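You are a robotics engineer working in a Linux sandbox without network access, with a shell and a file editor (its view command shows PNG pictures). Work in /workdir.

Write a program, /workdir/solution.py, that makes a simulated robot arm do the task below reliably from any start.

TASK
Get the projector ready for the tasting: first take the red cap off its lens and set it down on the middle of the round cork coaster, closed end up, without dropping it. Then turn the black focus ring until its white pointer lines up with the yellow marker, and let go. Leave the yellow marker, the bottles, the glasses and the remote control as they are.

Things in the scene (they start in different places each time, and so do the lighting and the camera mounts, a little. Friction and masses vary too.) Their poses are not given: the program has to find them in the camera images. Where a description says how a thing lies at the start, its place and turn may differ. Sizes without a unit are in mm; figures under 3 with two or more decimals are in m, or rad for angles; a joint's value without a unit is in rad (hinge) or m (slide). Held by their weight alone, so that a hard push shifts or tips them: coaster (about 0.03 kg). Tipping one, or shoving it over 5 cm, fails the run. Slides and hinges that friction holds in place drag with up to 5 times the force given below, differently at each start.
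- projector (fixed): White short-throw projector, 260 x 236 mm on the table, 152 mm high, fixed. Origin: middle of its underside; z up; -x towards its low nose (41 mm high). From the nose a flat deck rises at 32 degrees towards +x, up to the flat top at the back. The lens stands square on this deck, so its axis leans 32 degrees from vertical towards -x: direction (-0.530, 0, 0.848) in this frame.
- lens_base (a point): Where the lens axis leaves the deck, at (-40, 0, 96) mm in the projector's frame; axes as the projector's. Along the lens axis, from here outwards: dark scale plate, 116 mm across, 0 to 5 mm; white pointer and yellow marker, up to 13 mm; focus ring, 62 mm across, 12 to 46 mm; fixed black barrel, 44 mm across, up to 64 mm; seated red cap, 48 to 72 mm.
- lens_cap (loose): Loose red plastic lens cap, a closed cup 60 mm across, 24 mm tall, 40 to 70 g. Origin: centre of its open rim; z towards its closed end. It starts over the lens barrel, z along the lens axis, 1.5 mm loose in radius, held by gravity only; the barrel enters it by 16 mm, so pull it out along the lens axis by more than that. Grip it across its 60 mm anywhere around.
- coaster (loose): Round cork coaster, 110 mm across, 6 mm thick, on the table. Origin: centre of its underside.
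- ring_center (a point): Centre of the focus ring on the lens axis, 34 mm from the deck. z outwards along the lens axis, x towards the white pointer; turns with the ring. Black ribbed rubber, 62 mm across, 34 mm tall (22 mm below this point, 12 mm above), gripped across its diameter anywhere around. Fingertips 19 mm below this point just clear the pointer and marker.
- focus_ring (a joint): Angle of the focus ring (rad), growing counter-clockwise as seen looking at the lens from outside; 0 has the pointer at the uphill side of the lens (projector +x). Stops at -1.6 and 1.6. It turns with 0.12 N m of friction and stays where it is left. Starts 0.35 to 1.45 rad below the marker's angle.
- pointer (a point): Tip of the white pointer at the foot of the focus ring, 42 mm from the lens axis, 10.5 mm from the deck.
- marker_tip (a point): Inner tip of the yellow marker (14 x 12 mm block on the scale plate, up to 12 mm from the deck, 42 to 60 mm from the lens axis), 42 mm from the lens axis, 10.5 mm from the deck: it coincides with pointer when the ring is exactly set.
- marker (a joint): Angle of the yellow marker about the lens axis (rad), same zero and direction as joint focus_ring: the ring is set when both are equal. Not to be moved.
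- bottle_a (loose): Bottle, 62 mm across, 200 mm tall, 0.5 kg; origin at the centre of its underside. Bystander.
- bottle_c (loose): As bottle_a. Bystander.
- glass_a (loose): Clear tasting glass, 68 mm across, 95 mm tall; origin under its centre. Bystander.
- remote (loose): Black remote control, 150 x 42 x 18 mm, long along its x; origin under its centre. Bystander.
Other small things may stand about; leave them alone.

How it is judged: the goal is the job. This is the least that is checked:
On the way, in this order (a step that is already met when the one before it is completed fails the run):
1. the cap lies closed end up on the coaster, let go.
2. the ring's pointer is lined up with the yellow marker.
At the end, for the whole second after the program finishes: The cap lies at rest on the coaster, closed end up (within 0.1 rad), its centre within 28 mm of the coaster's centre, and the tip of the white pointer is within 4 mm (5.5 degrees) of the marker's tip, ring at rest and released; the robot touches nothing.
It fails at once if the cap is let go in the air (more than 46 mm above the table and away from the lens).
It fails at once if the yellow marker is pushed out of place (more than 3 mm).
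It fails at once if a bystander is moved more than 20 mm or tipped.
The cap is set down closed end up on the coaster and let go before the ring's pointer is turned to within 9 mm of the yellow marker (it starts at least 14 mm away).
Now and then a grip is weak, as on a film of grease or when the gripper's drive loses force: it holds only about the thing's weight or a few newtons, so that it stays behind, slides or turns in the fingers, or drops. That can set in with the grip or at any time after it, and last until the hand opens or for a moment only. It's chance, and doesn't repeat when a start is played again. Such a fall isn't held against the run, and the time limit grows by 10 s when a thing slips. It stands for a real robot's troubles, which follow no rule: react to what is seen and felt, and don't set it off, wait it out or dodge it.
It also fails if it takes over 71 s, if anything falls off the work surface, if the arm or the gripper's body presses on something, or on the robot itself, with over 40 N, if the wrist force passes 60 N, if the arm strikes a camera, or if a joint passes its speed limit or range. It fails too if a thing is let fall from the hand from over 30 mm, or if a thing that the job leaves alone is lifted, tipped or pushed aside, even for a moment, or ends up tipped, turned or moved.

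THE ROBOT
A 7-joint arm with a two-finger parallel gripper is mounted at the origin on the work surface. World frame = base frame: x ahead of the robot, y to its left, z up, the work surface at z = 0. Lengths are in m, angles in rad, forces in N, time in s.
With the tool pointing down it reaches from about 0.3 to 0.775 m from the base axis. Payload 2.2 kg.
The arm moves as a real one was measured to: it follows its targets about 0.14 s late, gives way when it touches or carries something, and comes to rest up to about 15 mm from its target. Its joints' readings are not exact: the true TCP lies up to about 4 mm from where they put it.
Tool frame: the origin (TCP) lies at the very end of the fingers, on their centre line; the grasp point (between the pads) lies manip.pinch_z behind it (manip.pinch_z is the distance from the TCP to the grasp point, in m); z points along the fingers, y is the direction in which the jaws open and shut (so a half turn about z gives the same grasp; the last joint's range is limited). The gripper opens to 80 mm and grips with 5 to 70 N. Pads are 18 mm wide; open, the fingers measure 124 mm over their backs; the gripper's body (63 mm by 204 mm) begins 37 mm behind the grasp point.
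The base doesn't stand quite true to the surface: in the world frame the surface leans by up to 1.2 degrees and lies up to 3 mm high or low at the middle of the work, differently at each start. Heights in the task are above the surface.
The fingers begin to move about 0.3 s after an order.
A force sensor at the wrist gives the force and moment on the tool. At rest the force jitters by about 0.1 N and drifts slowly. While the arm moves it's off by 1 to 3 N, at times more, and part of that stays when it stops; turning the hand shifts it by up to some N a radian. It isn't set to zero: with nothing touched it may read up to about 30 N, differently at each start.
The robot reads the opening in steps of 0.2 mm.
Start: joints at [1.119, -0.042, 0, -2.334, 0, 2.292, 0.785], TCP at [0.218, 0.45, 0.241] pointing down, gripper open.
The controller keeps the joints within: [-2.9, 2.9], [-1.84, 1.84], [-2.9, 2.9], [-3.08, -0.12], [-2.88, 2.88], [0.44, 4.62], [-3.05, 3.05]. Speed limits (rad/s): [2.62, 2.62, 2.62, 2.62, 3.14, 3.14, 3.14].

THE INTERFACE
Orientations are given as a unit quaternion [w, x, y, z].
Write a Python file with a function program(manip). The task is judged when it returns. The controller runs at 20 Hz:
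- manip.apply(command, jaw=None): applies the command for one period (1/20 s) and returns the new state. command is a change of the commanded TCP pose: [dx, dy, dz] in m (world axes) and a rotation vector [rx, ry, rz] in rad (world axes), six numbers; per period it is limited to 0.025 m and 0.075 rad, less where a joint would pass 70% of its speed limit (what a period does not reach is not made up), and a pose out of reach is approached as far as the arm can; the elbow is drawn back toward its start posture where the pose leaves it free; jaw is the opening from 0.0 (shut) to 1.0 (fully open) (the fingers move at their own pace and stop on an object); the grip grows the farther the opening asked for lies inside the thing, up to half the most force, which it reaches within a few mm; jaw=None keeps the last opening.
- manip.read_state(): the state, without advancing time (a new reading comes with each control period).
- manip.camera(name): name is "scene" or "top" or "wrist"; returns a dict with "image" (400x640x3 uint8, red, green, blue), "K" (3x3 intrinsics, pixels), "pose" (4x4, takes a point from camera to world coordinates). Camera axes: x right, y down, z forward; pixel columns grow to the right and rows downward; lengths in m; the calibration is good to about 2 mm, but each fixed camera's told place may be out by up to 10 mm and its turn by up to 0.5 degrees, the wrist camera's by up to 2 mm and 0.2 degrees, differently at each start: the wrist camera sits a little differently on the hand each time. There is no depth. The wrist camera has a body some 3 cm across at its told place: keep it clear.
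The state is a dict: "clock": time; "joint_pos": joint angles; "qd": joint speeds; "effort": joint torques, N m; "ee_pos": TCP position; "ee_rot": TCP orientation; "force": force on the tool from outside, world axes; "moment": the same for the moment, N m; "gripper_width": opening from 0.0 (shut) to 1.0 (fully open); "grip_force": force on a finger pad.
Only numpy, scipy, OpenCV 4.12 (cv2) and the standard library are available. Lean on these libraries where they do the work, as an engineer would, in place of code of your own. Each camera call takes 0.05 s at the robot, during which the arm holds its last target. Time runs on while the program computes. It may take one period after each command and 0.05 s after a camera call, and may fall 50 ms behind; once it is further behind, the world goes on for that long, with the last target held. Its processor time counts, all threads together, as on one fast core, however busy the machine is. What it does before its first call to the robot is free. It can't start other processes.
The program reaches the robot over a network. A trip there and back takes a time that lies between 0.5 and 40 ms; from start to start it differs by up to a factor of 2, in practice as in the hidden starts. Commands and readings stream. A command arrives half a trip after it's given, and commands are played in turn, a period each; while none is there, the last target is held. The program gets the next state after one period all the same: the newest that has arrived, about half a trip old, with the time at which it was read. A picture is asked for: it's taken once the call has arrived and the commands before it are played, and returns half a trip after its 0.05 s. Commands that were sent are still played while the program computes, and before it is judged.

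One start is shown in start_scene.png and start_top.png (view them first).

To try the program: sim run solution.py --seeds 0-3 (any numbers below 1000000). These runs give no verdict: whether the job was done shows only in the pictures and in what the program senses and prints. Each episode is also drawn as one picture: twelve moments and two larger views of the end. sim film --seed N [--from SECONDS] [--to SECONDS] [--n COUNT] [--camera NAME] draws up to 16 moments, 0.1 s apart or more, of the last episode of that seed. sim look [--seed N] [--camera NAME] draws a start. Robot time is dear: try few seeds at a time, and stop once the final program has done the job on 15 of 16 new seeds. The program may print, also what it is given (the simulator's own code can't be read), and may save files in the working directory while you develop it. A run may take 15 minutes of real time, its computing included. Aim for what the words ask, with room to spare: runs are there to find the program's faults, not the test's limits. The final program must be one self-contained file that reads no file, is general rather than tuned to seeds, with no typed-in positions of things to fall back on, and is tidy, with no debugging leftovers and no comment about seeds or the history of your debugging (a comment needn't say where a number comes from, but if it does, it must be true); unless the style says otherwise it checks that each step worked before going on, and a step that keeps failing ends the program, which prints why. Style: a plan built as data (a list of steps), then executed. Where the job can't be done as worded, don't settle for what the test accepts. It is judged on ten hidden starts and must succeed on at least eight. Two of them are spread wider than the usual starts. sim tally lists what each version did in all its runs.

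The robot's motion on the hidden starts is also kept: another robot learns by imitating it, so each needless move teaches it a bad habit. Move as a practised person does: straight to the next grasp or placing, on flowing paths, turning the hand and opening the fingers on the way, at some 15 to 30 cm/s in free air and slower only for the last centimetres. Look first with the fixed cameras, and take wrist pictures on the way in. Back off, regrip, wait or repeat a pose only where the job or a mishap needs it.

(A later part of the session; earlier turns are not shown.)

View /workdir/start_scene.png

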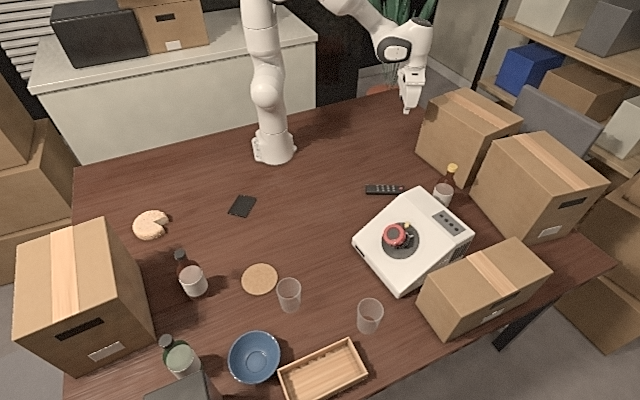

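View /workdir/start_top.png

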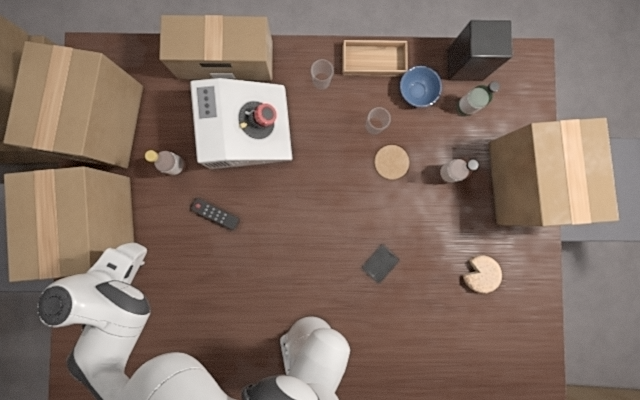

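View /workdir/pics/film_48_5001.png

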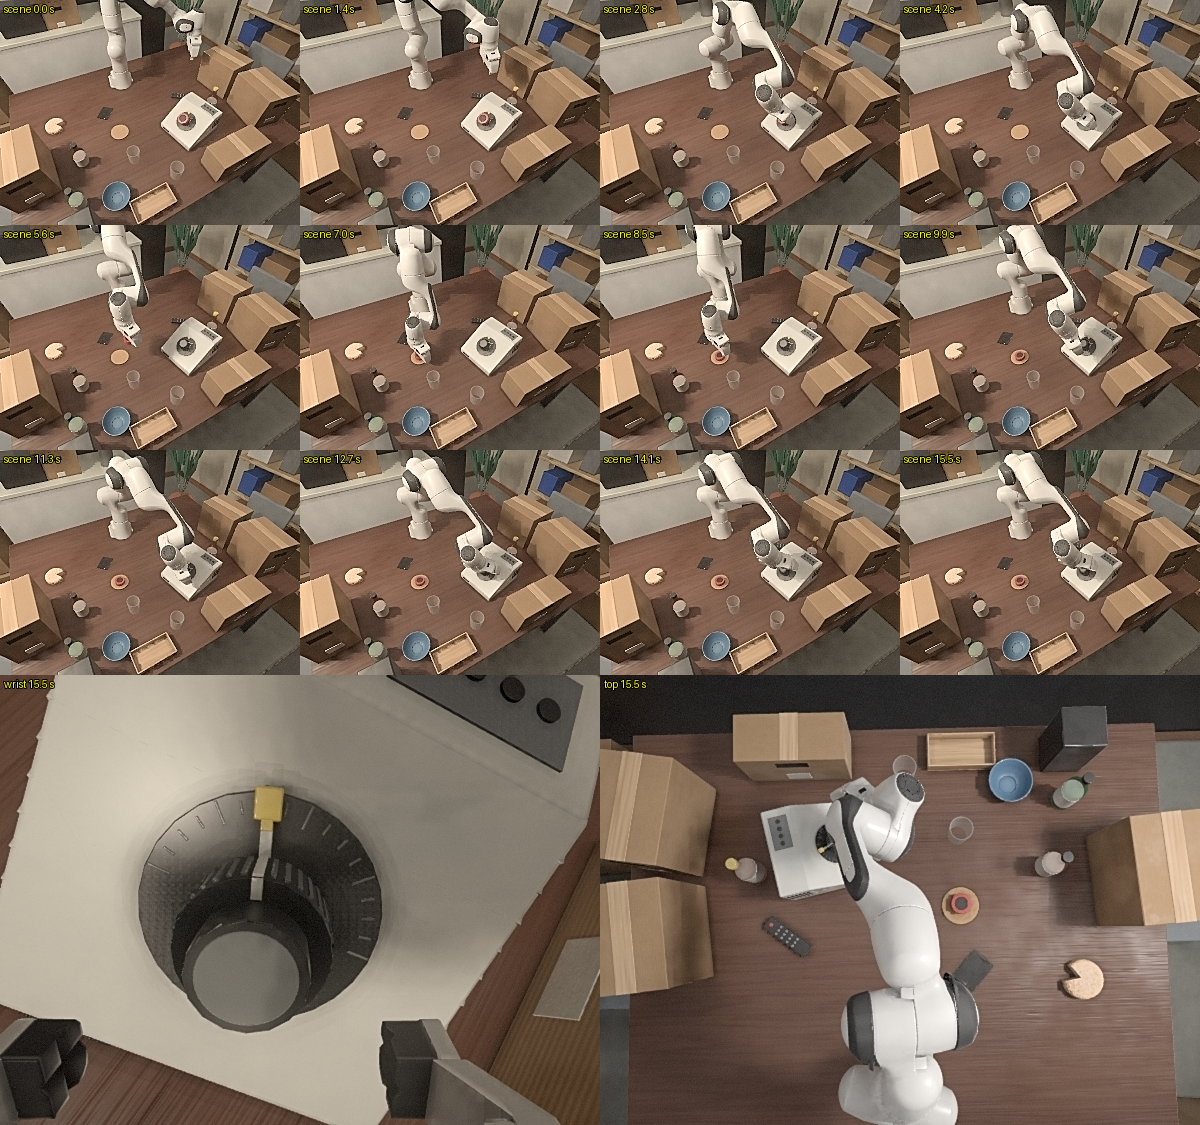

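```bash
cd /workdir && md5sum solution.py && sim run solution.py --seeds 6000-6007
```

```text
574213bbc1a9ce54cf4521b672cdcc8f  solution.py
seed 6000: ran (17.15 s)
  peaks (forces smoothed over 0.04 s; joint_speed as a share of its limit): {'wrist_N': 16.42, 'joint_speed': 0.68}
  printed:
    Done: the cap is on the coaster, and the pointer is 0.9 degrees from the marker.
seed 6001: ran (16.35 s)
  peaks (forces smoothed over 0.04 s; joint_speed as a share of its limit): {'wrist_N': 8.76, 'joint_speed': 0.61}
  printed:
    Done: the cap is on the coaster, and the pointer is 1.0 degrees from the marker.
seed 6002: ran (16.35 s)
  peaks (forces smoothed over 0.04 s; joint_speed as a share of its limit): {'wrist_N': 10.47, 'joint_speed': 0.5}
  printed:
    Done: the cap is on the coaster, and the pointer is 0.9 degrees from the marker.
seed 6003: ran (16.34 s)
  peaks (forces smoothed over 0.04 s; joint_speed as a share of its limit): {'wrist_N': 7.88, 'joint_speed': 0.44}
  printed:
    Done: the cap is on the coaster, and the pointer is 0.3 degrees from the marker.
seed 6004: ran (15.76 s)
  peaks (forces smoothed over 0.04 s; joint_speed as a share of its limit): {'wrist_N': 9.5, 'joint_speed': 0.55}
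  printed:
    Done: the cap is on the coaster, and the pointer is 0.7 degrees from the marker.
seed 6005: ran (16.7 s)
  peaks (forces smoothed over 0.04 s; joint_speed as a share of its limit): {'wrist_N': 7.75, 'joint_speed': 0.41}
  printed:
    Done: the cap is on the coaster, and the pointer is 0.3 degrees from the marker.
seed 6006: ran (14.94 s)
  peaks (forces smoothed over 0.04 s; joint_speed as a share of its limit): {'wrist_N': 9.3, 'joint_speed': 0.44}
  printed:
    Done: the cap is on the coaster, and the pointer is 1.1 degrees from the marker.
seed 6007: ran (16.76 s)
  peaks (forces smoothed over 0.04 s; joint_speed as a share of its limit): {'wrist_N': 11.89, 'joint_speed': 0.65}
  printed:
    Done: the cap is on the coaster, and the pointer is 0.8 degrees from the marker.
seed 6000 drawn, picture: /workdir/pics/film_56_6000.png
seed 6001 drawn, picture: /workdir/pics/film_56_6001.png
seed 6002 drawn, picture: /workdir/pics/film_56_6002.png
seed 6003 drawn, picture: /workdir/pics/film_56_6003.png
seed 6004 drawn, picture: /workdir/pics/film_56_6004.png
seed 6005 drawn, picture: /workdir/pics/film_56_6005.png
seed 6006 drawn, picture: /workdir/pics/film_56_6006.png
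seed 6007 drawn, picture: /workdir/pics/film_56_6007.png
8 run
```

```bash
cd /workdir && sim run solution.py --seeds 6008-6015; sim look --seed 6000 --camera top
```

```text
seed 6008: ran (14.3 s, 0.05 s of it while the program computed)
  peaks (forces smoothed over 0.04 s; joint_speed as a share of its limit): {'wrist_N': 7.55, 'joint_speed': 0.46}
  printed:
    Done: the cap is on the coaster, and the pointer is 0.8 degrees from the marker.
seed 6009: ran (16.51 s, 0.06 s of it while the program computed)
  peaks (forces smoothed over 0.04 s; joint_speed as a share of its limit): {'wrist_N': 7.64, 'joint_speed': 0.47}
  printed:
    Done: the cap is on the coaster, and the pointer is 0.7 degrees from the marker.
seed 6010: ran (17.0 s)
  peaks (forces smoothed over 0.04 s; joint_speed as a share of its limit): {'wrist_N': 9.82, 'joint_speed': 0.4}
  printed:
    Done: the cap is on the coaster, and the pointer is 0.4 degrees from the marker.
seed 6011: ran (17.15 s, 0.05 s of it while the program computed)
  peaks (forces smoothed over 0.04 s; joint_speed as a share of its limit): {'wrist_N': 6.16, 'joint_speed': 0.67}
  printed:
    Done: the cap is on the coaster, and the pointer is 0.4 degrees from the marker.
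seed 6012: ran (17.04 s)
  peaks (forces smoothed over 0.04 s; joint_speed as a share of its limit): {'wrist_N': 8.61, 'joint_speed': 0.46}
  printed:
    Done: the cap is on the coaster, and the pointer is 0.1 degrees from the marker.
seed 6013: ran (14.74 s)
  peaks (forces smoothed over 0.04 s; joint_speed as a share of its limit): {'wrist_N': 9.66, 'joint_speed': 0.53}
  printed:
    Done: the cap is on the coaster, and the pointer is 0.9 degrees from the marker.
seed 6014: ran (15.73 s)
  peaks (forces smoothed over 0.04 s; joint_speed as a share of its limit): {'wrist_N': 10.49, 'joint_speed': 0.62}
  printed:
    Done: the cap is on the coaster, and the pointer is 1.2 degrees from the marker.
seed 6015: ran (16.6 s)
  peaks (forces smoothed over 0.04 s; joint_speed as a share of its limit): {'wrist_N': 10.15, 'joint_speed': 0.47}
  printed:
    Done: the cap is on the coaster, and the pointer is 0.5 degrees from the marker.
seed 6008 drawn, picture: /workdir/pics/film_64_6008.png
seed 6009 drawn, picture: /workdir/pics/film_64_6009.png
seed 6010 drawn, picture: /workdir/pics/film_64_6010.png
seed 6011 drawn, picture: /workdir/pics/film_64_6011.png
seed 6012 drawn, picture: /workdir/pics/film_64_6012.png
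seed 6013 drawn, picture: /workdir/pics/film_64_6013.png
seed 6014 drawn, picture: /workdir/pics/film_64_6014.png
seed 6015 drawn, picture: /workdir/pics/film_64_6015.png
8 run
picture: /workdir/pics/look_139.png
```

```bash
cd /workdir && cat > mont.py <<'E'
import cv2,glob,subprocess,numpy as np
rows=[]
for s in range(6000,6016):
    p=subprocess.run(['sim','look','--seed',str(s),'--camera','top'],capture_output=True,text=True).stdout.split('picture:')[1].split()[0]
    st=cv2.imread(p); f=cv2.imread(glob.glob(f'pics/film_*_{s}.png')[0])
    end=f[675:]
    if s==6000: print(st.shape,end.shape)
    st=cv2.resize(st,(int(st.shape[1]*450/st.shape[0]),450))
    r=np.hstack([end,st]); cv2.putText(r,str(s),(5,40),0,1,(0,255,0),2); rows.append(r)
for i in range(4): cv2.imwrite(f'm{i}.png',np.vstack(rows[4*i:4*i+4]))
E
python3 mont.py
```

```text
(400, 640, 3) (450, 1200, 3)
```

View /workdir/m0.png

View /workdir/m1.png

View /workdir/m2.png

View /workdir/m3.png

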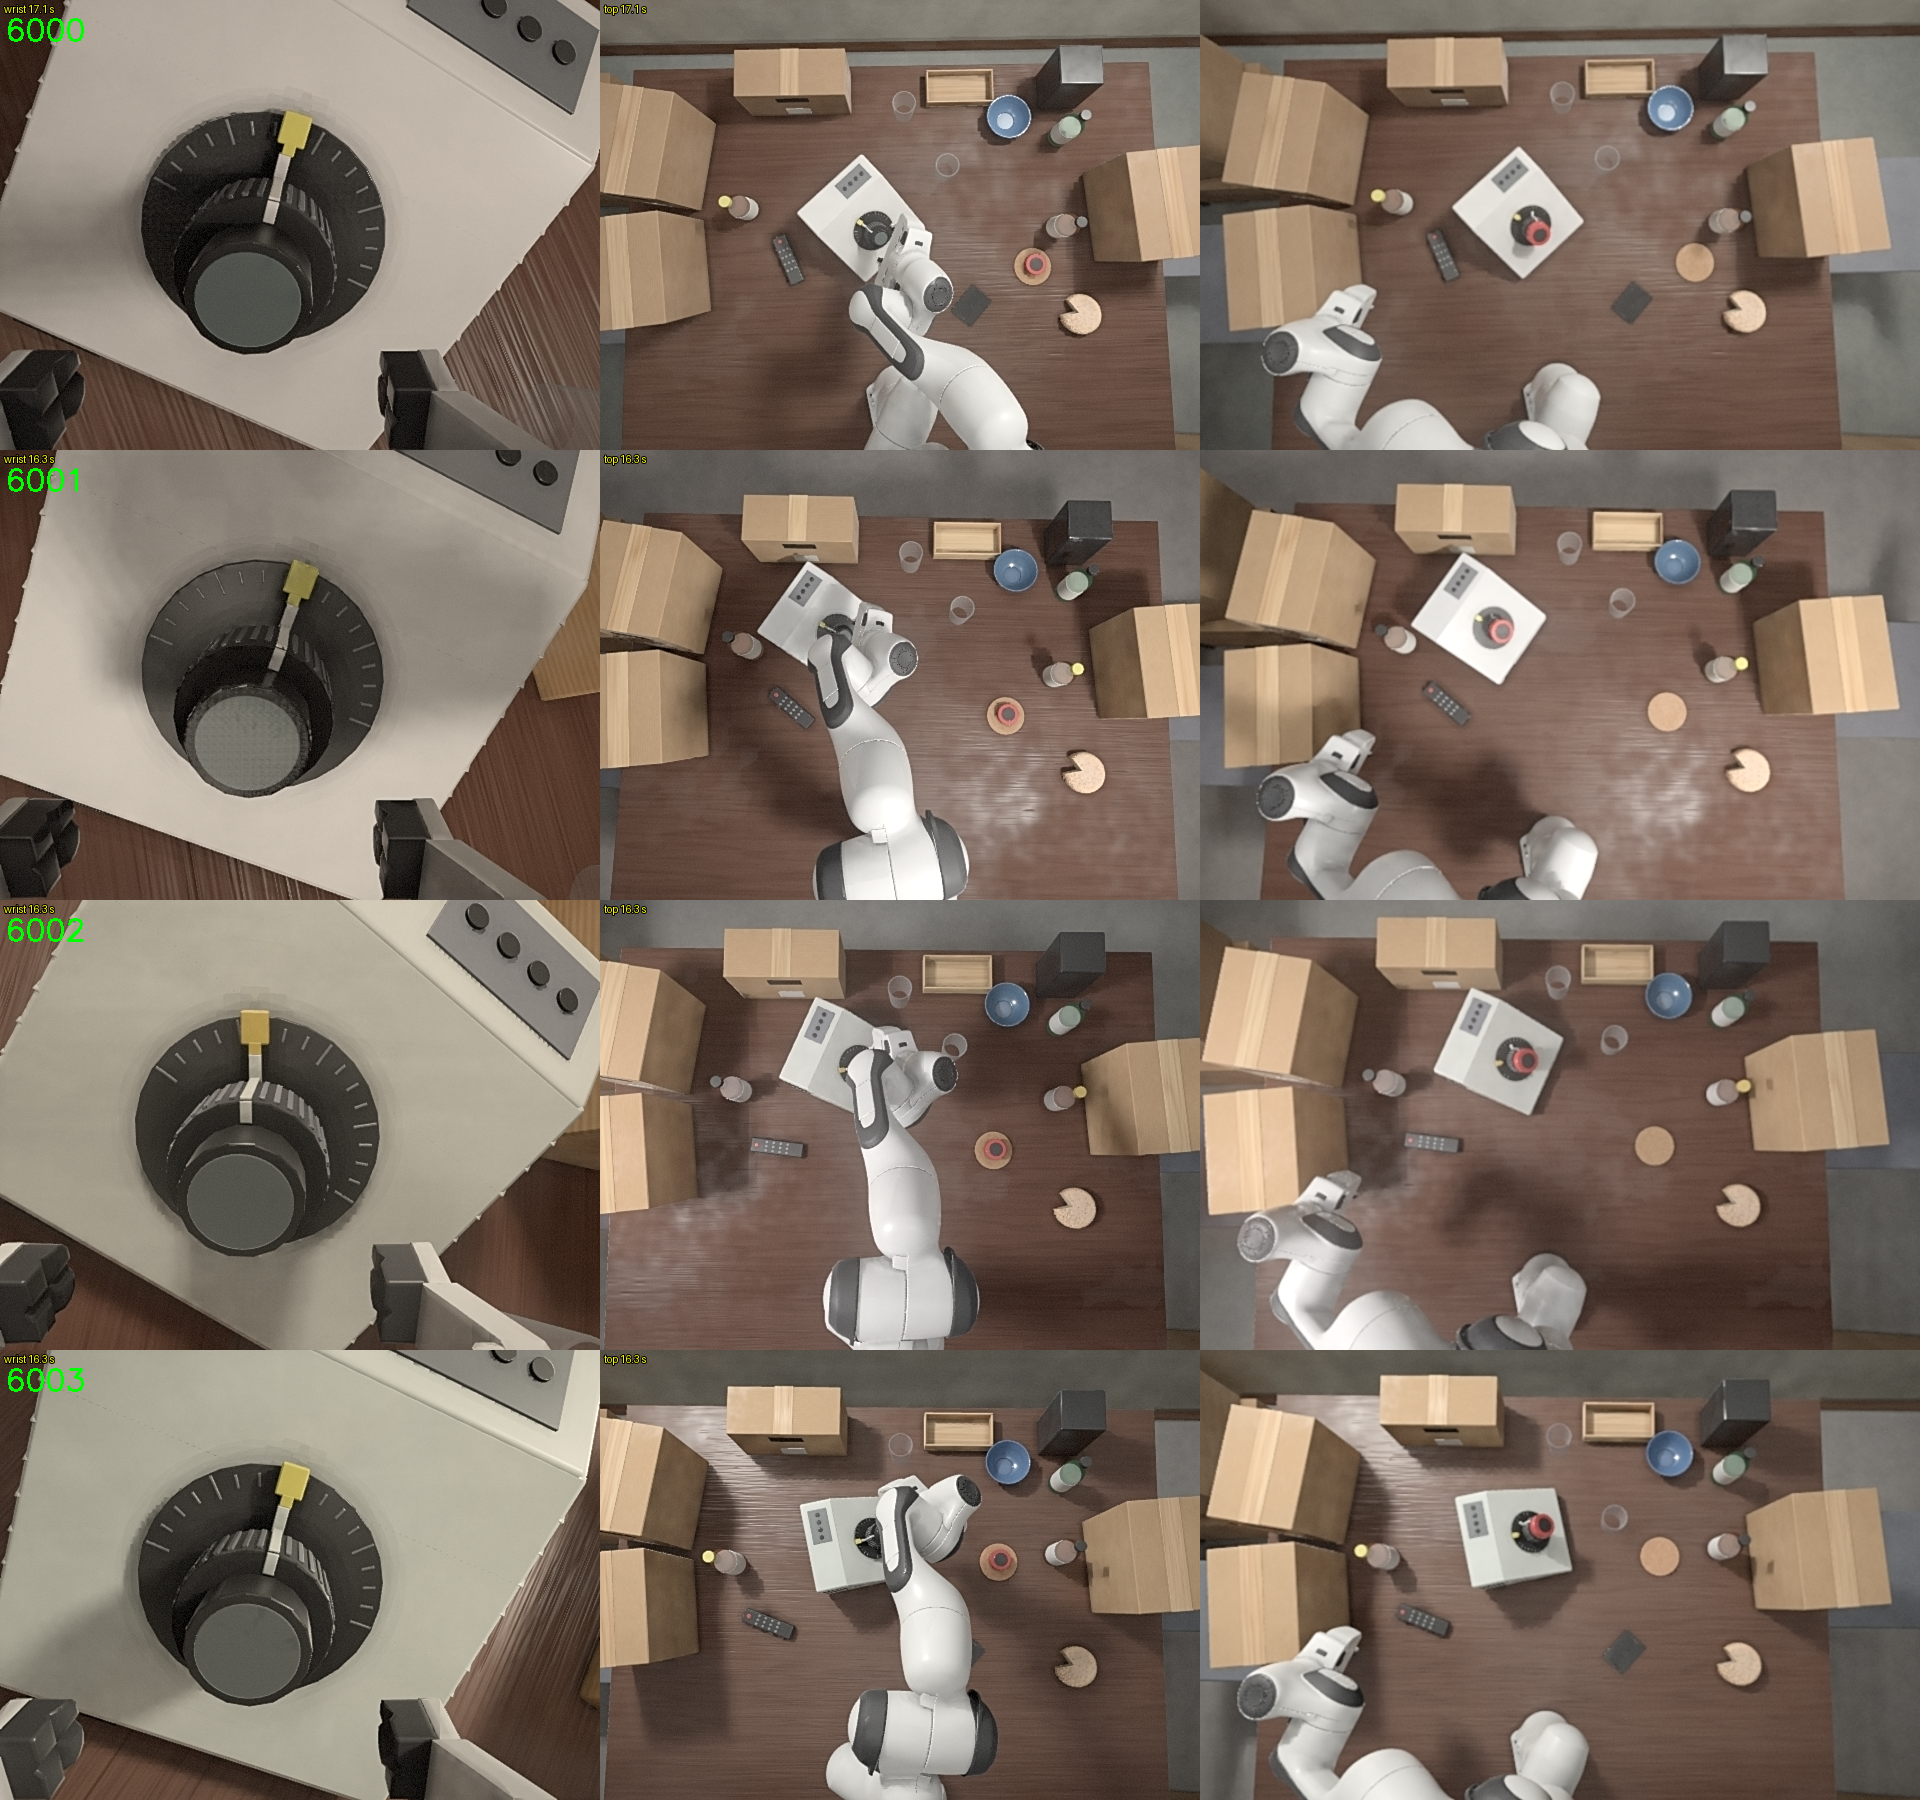

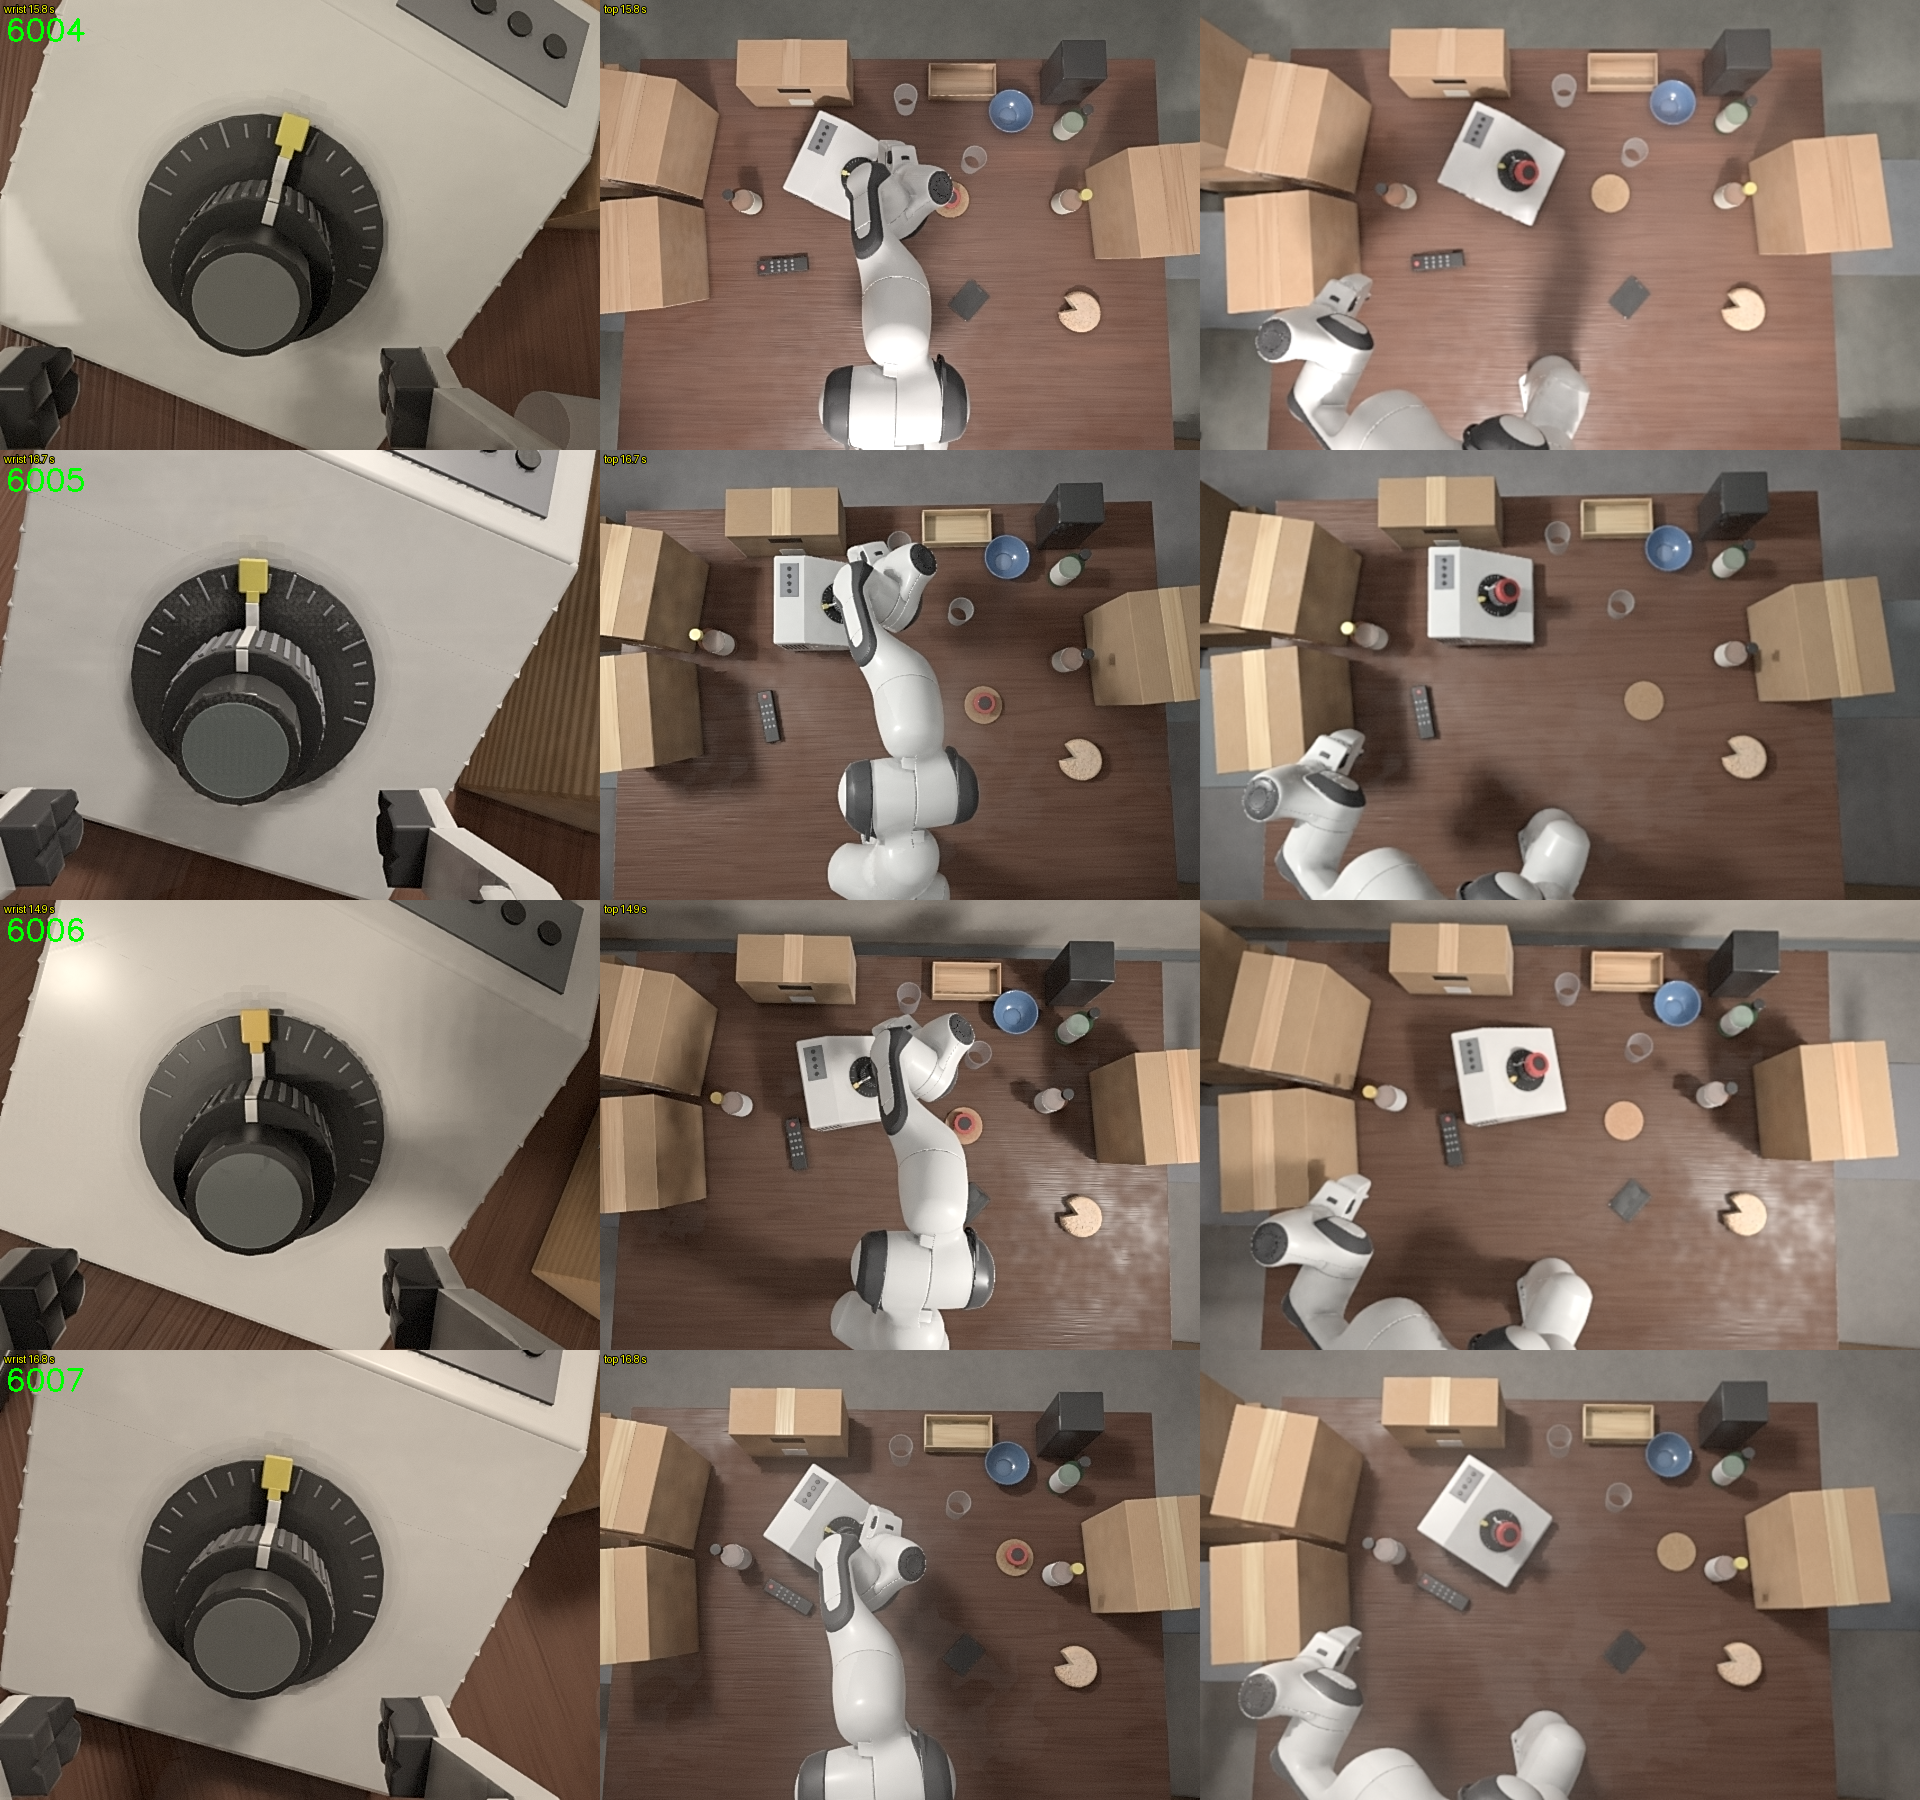

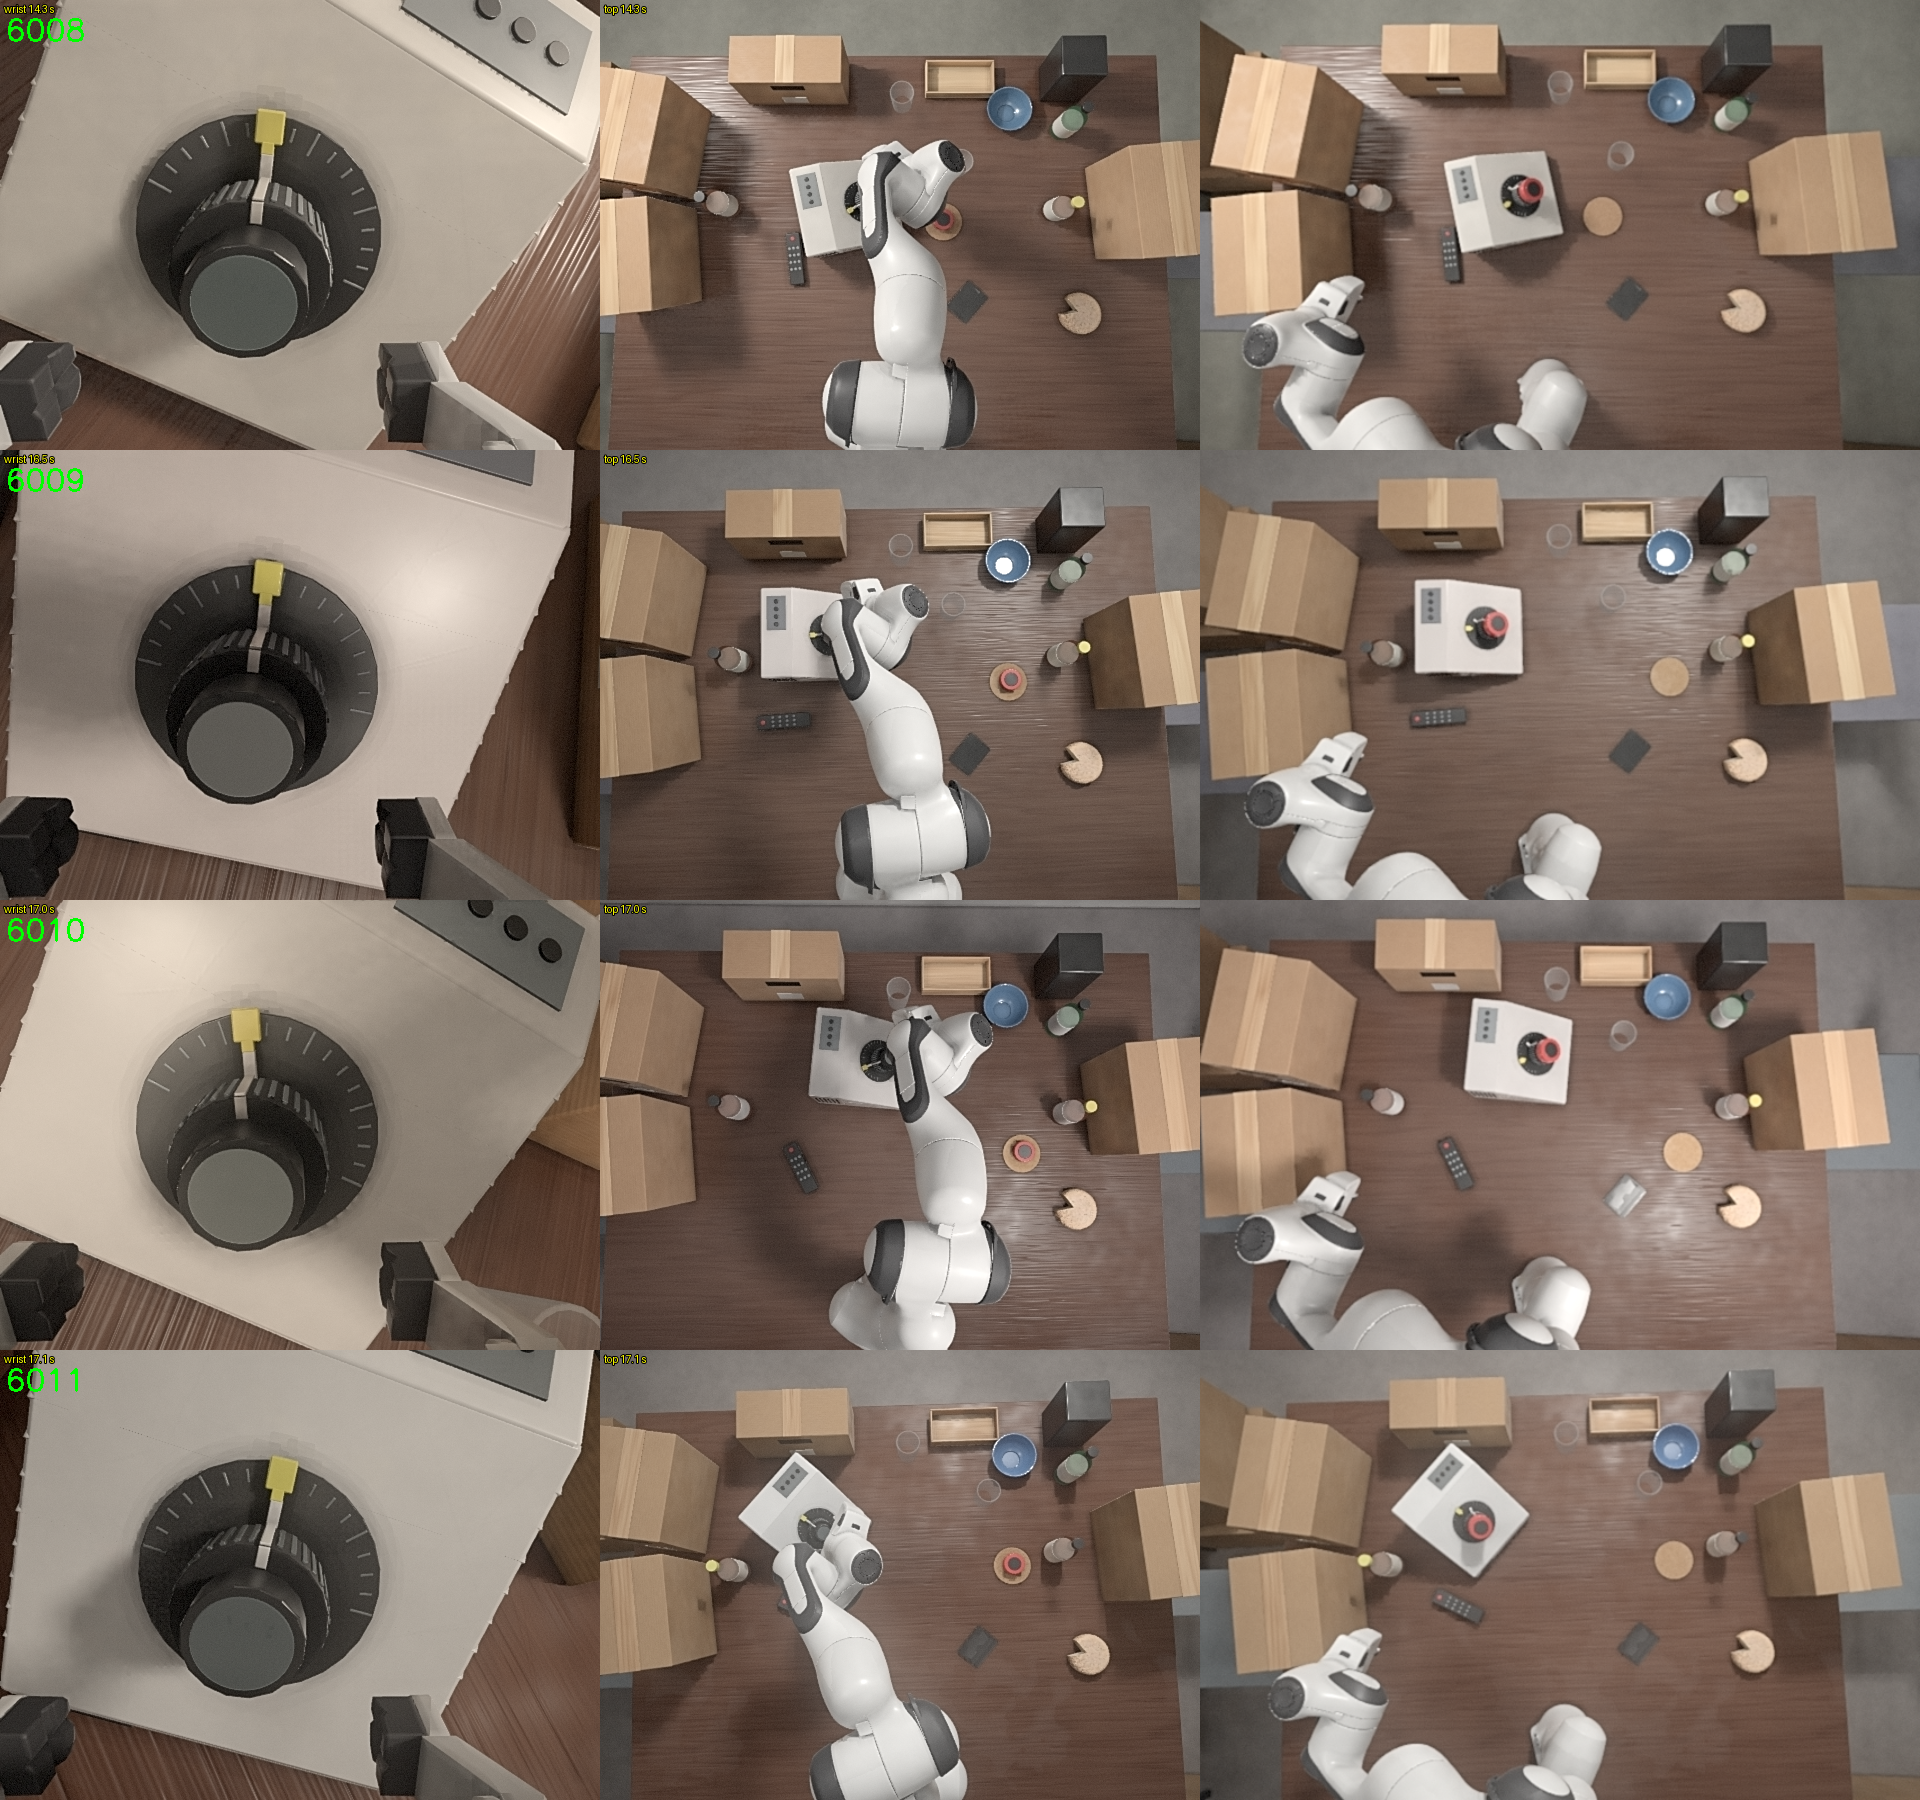

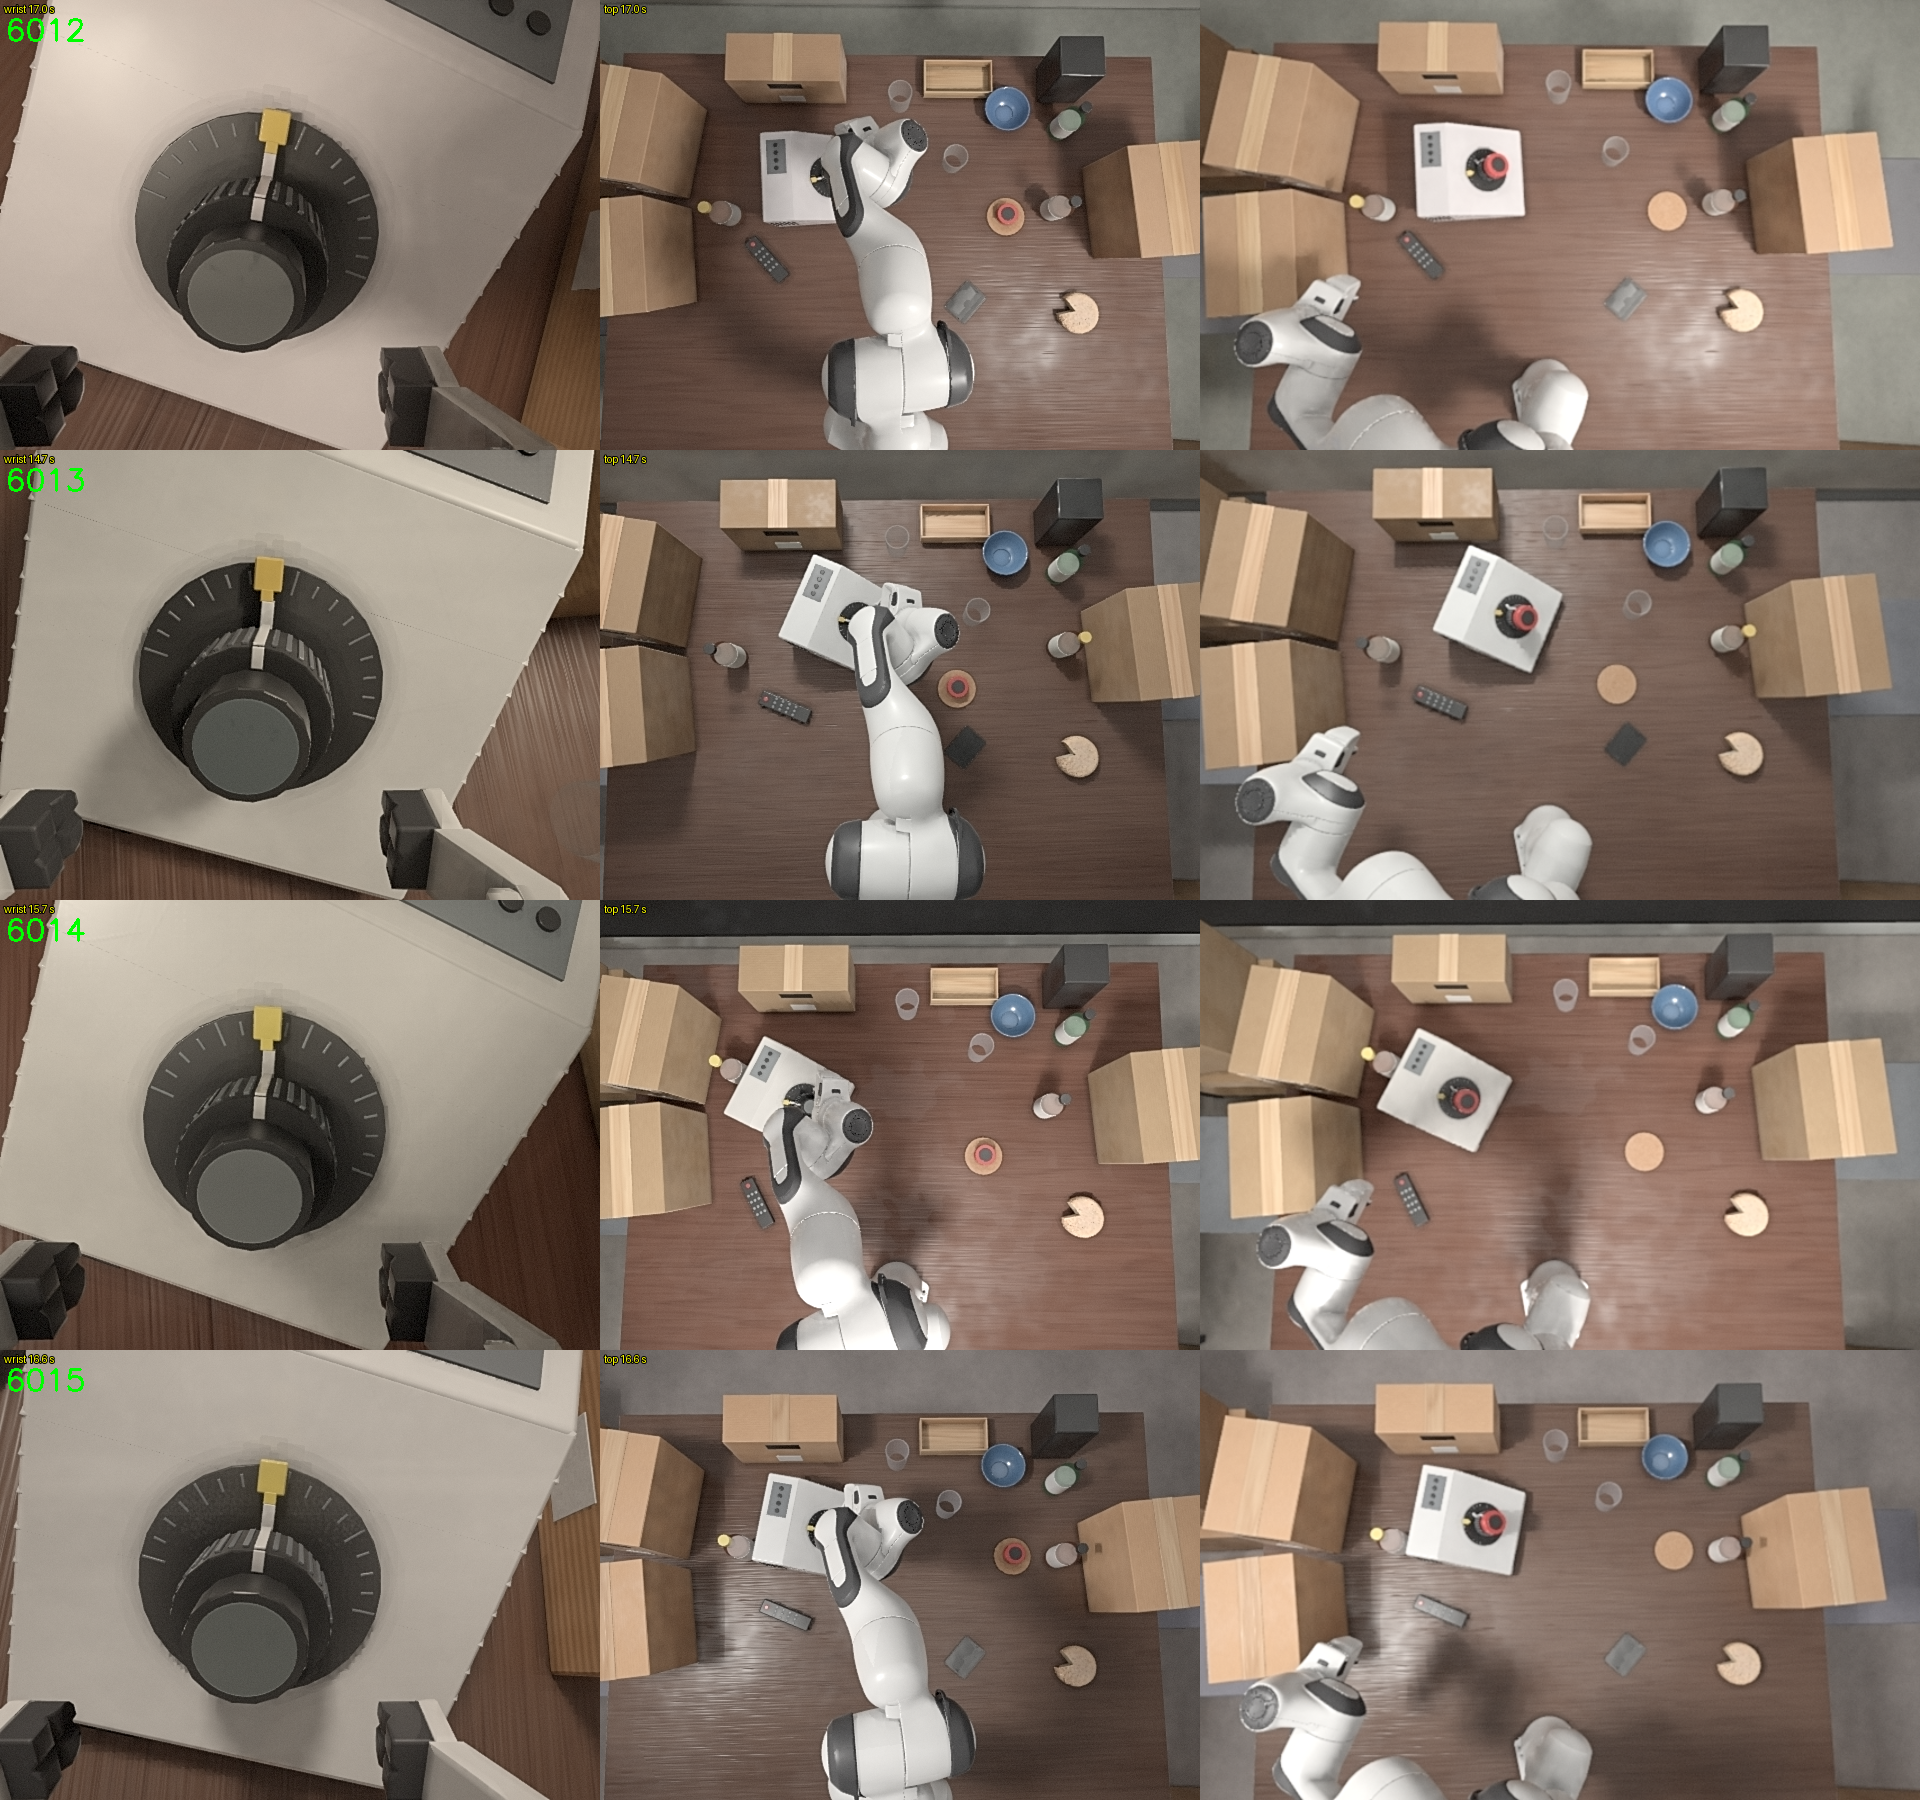

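```bash
cd /workdir && md5sum solution.py && sim tally | tail -70
```

```text
574213bbc1a9ce54cf4521b672cdcc8f  solution.py
versions 1-4: 20 runs
version 5, dev.py: 1 runs, on seeds 6; peak wrist force 12 N, highest fall 0 mm, largest shift of a thing to be left alone 0 mm
version 6, dev.py: 1 runs, on seeds 7; peak wrist force 10 N, highest fall 124 mm, largest shift of a thing to be left alone 0 mm
version 7, dev.py: 1 runs, on seeds 8; peak wrist force 14 N, highest fall 157 mm, largest shift of a thing to be left alone 0 mm
version 8, dev.py: 1 runs, on seeds 9; peak wrist force 12 N, highest fall 0 mm, largest shift of a thing to be left alone 0 mm
version 9, dev.py: 8 runs, on seeds 121,126,154,156,179,202,214,217; peak wrist force 12 N, highest fall 1 mm, largest shift of a thing to be left alone 0 mm
version 10, dev.py: 1 runs, on seeds 10; peak wrist force 12 N, highest fall 0 mm, largest shift of a thing to be left alone 0 mm
version 11, dev.py: 2 runs, on seeds 179,219; peak wrist force 8 N, highest fall 0 mm, largest shift of a thing to be left alone 0 mm
version 12, dev.py: 1 runs, on seeds 179; peak wrist force 9 N, highest fall 0 mm, largest shift of a thing to be left alone 0 mm
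version 13, dev.py: 2 runs, on seeds 139,144; peak wrist force 13 N, highest fall 0 mm, largest shift of a thing to be left alone 0 mm
version 14, solution.py: 8 runs, on seeds 5000-5007; peak wrist force 16 N, highest fall 0 mm, largest shift of a thing to be left alone 0 mm
version 15, dev.py: 1 runs, on seeds 5001; peak wrist force 10 N, highest fall 0 mm, largest shift of a thing to be left alone 0 mm
version 16, solution.py as it stands: 17 runs, on seeds 5001,6000-6015; peak wrist force 16 N, highest fall 0 mm, largest shift of a thing to be left alone 0 mm
```

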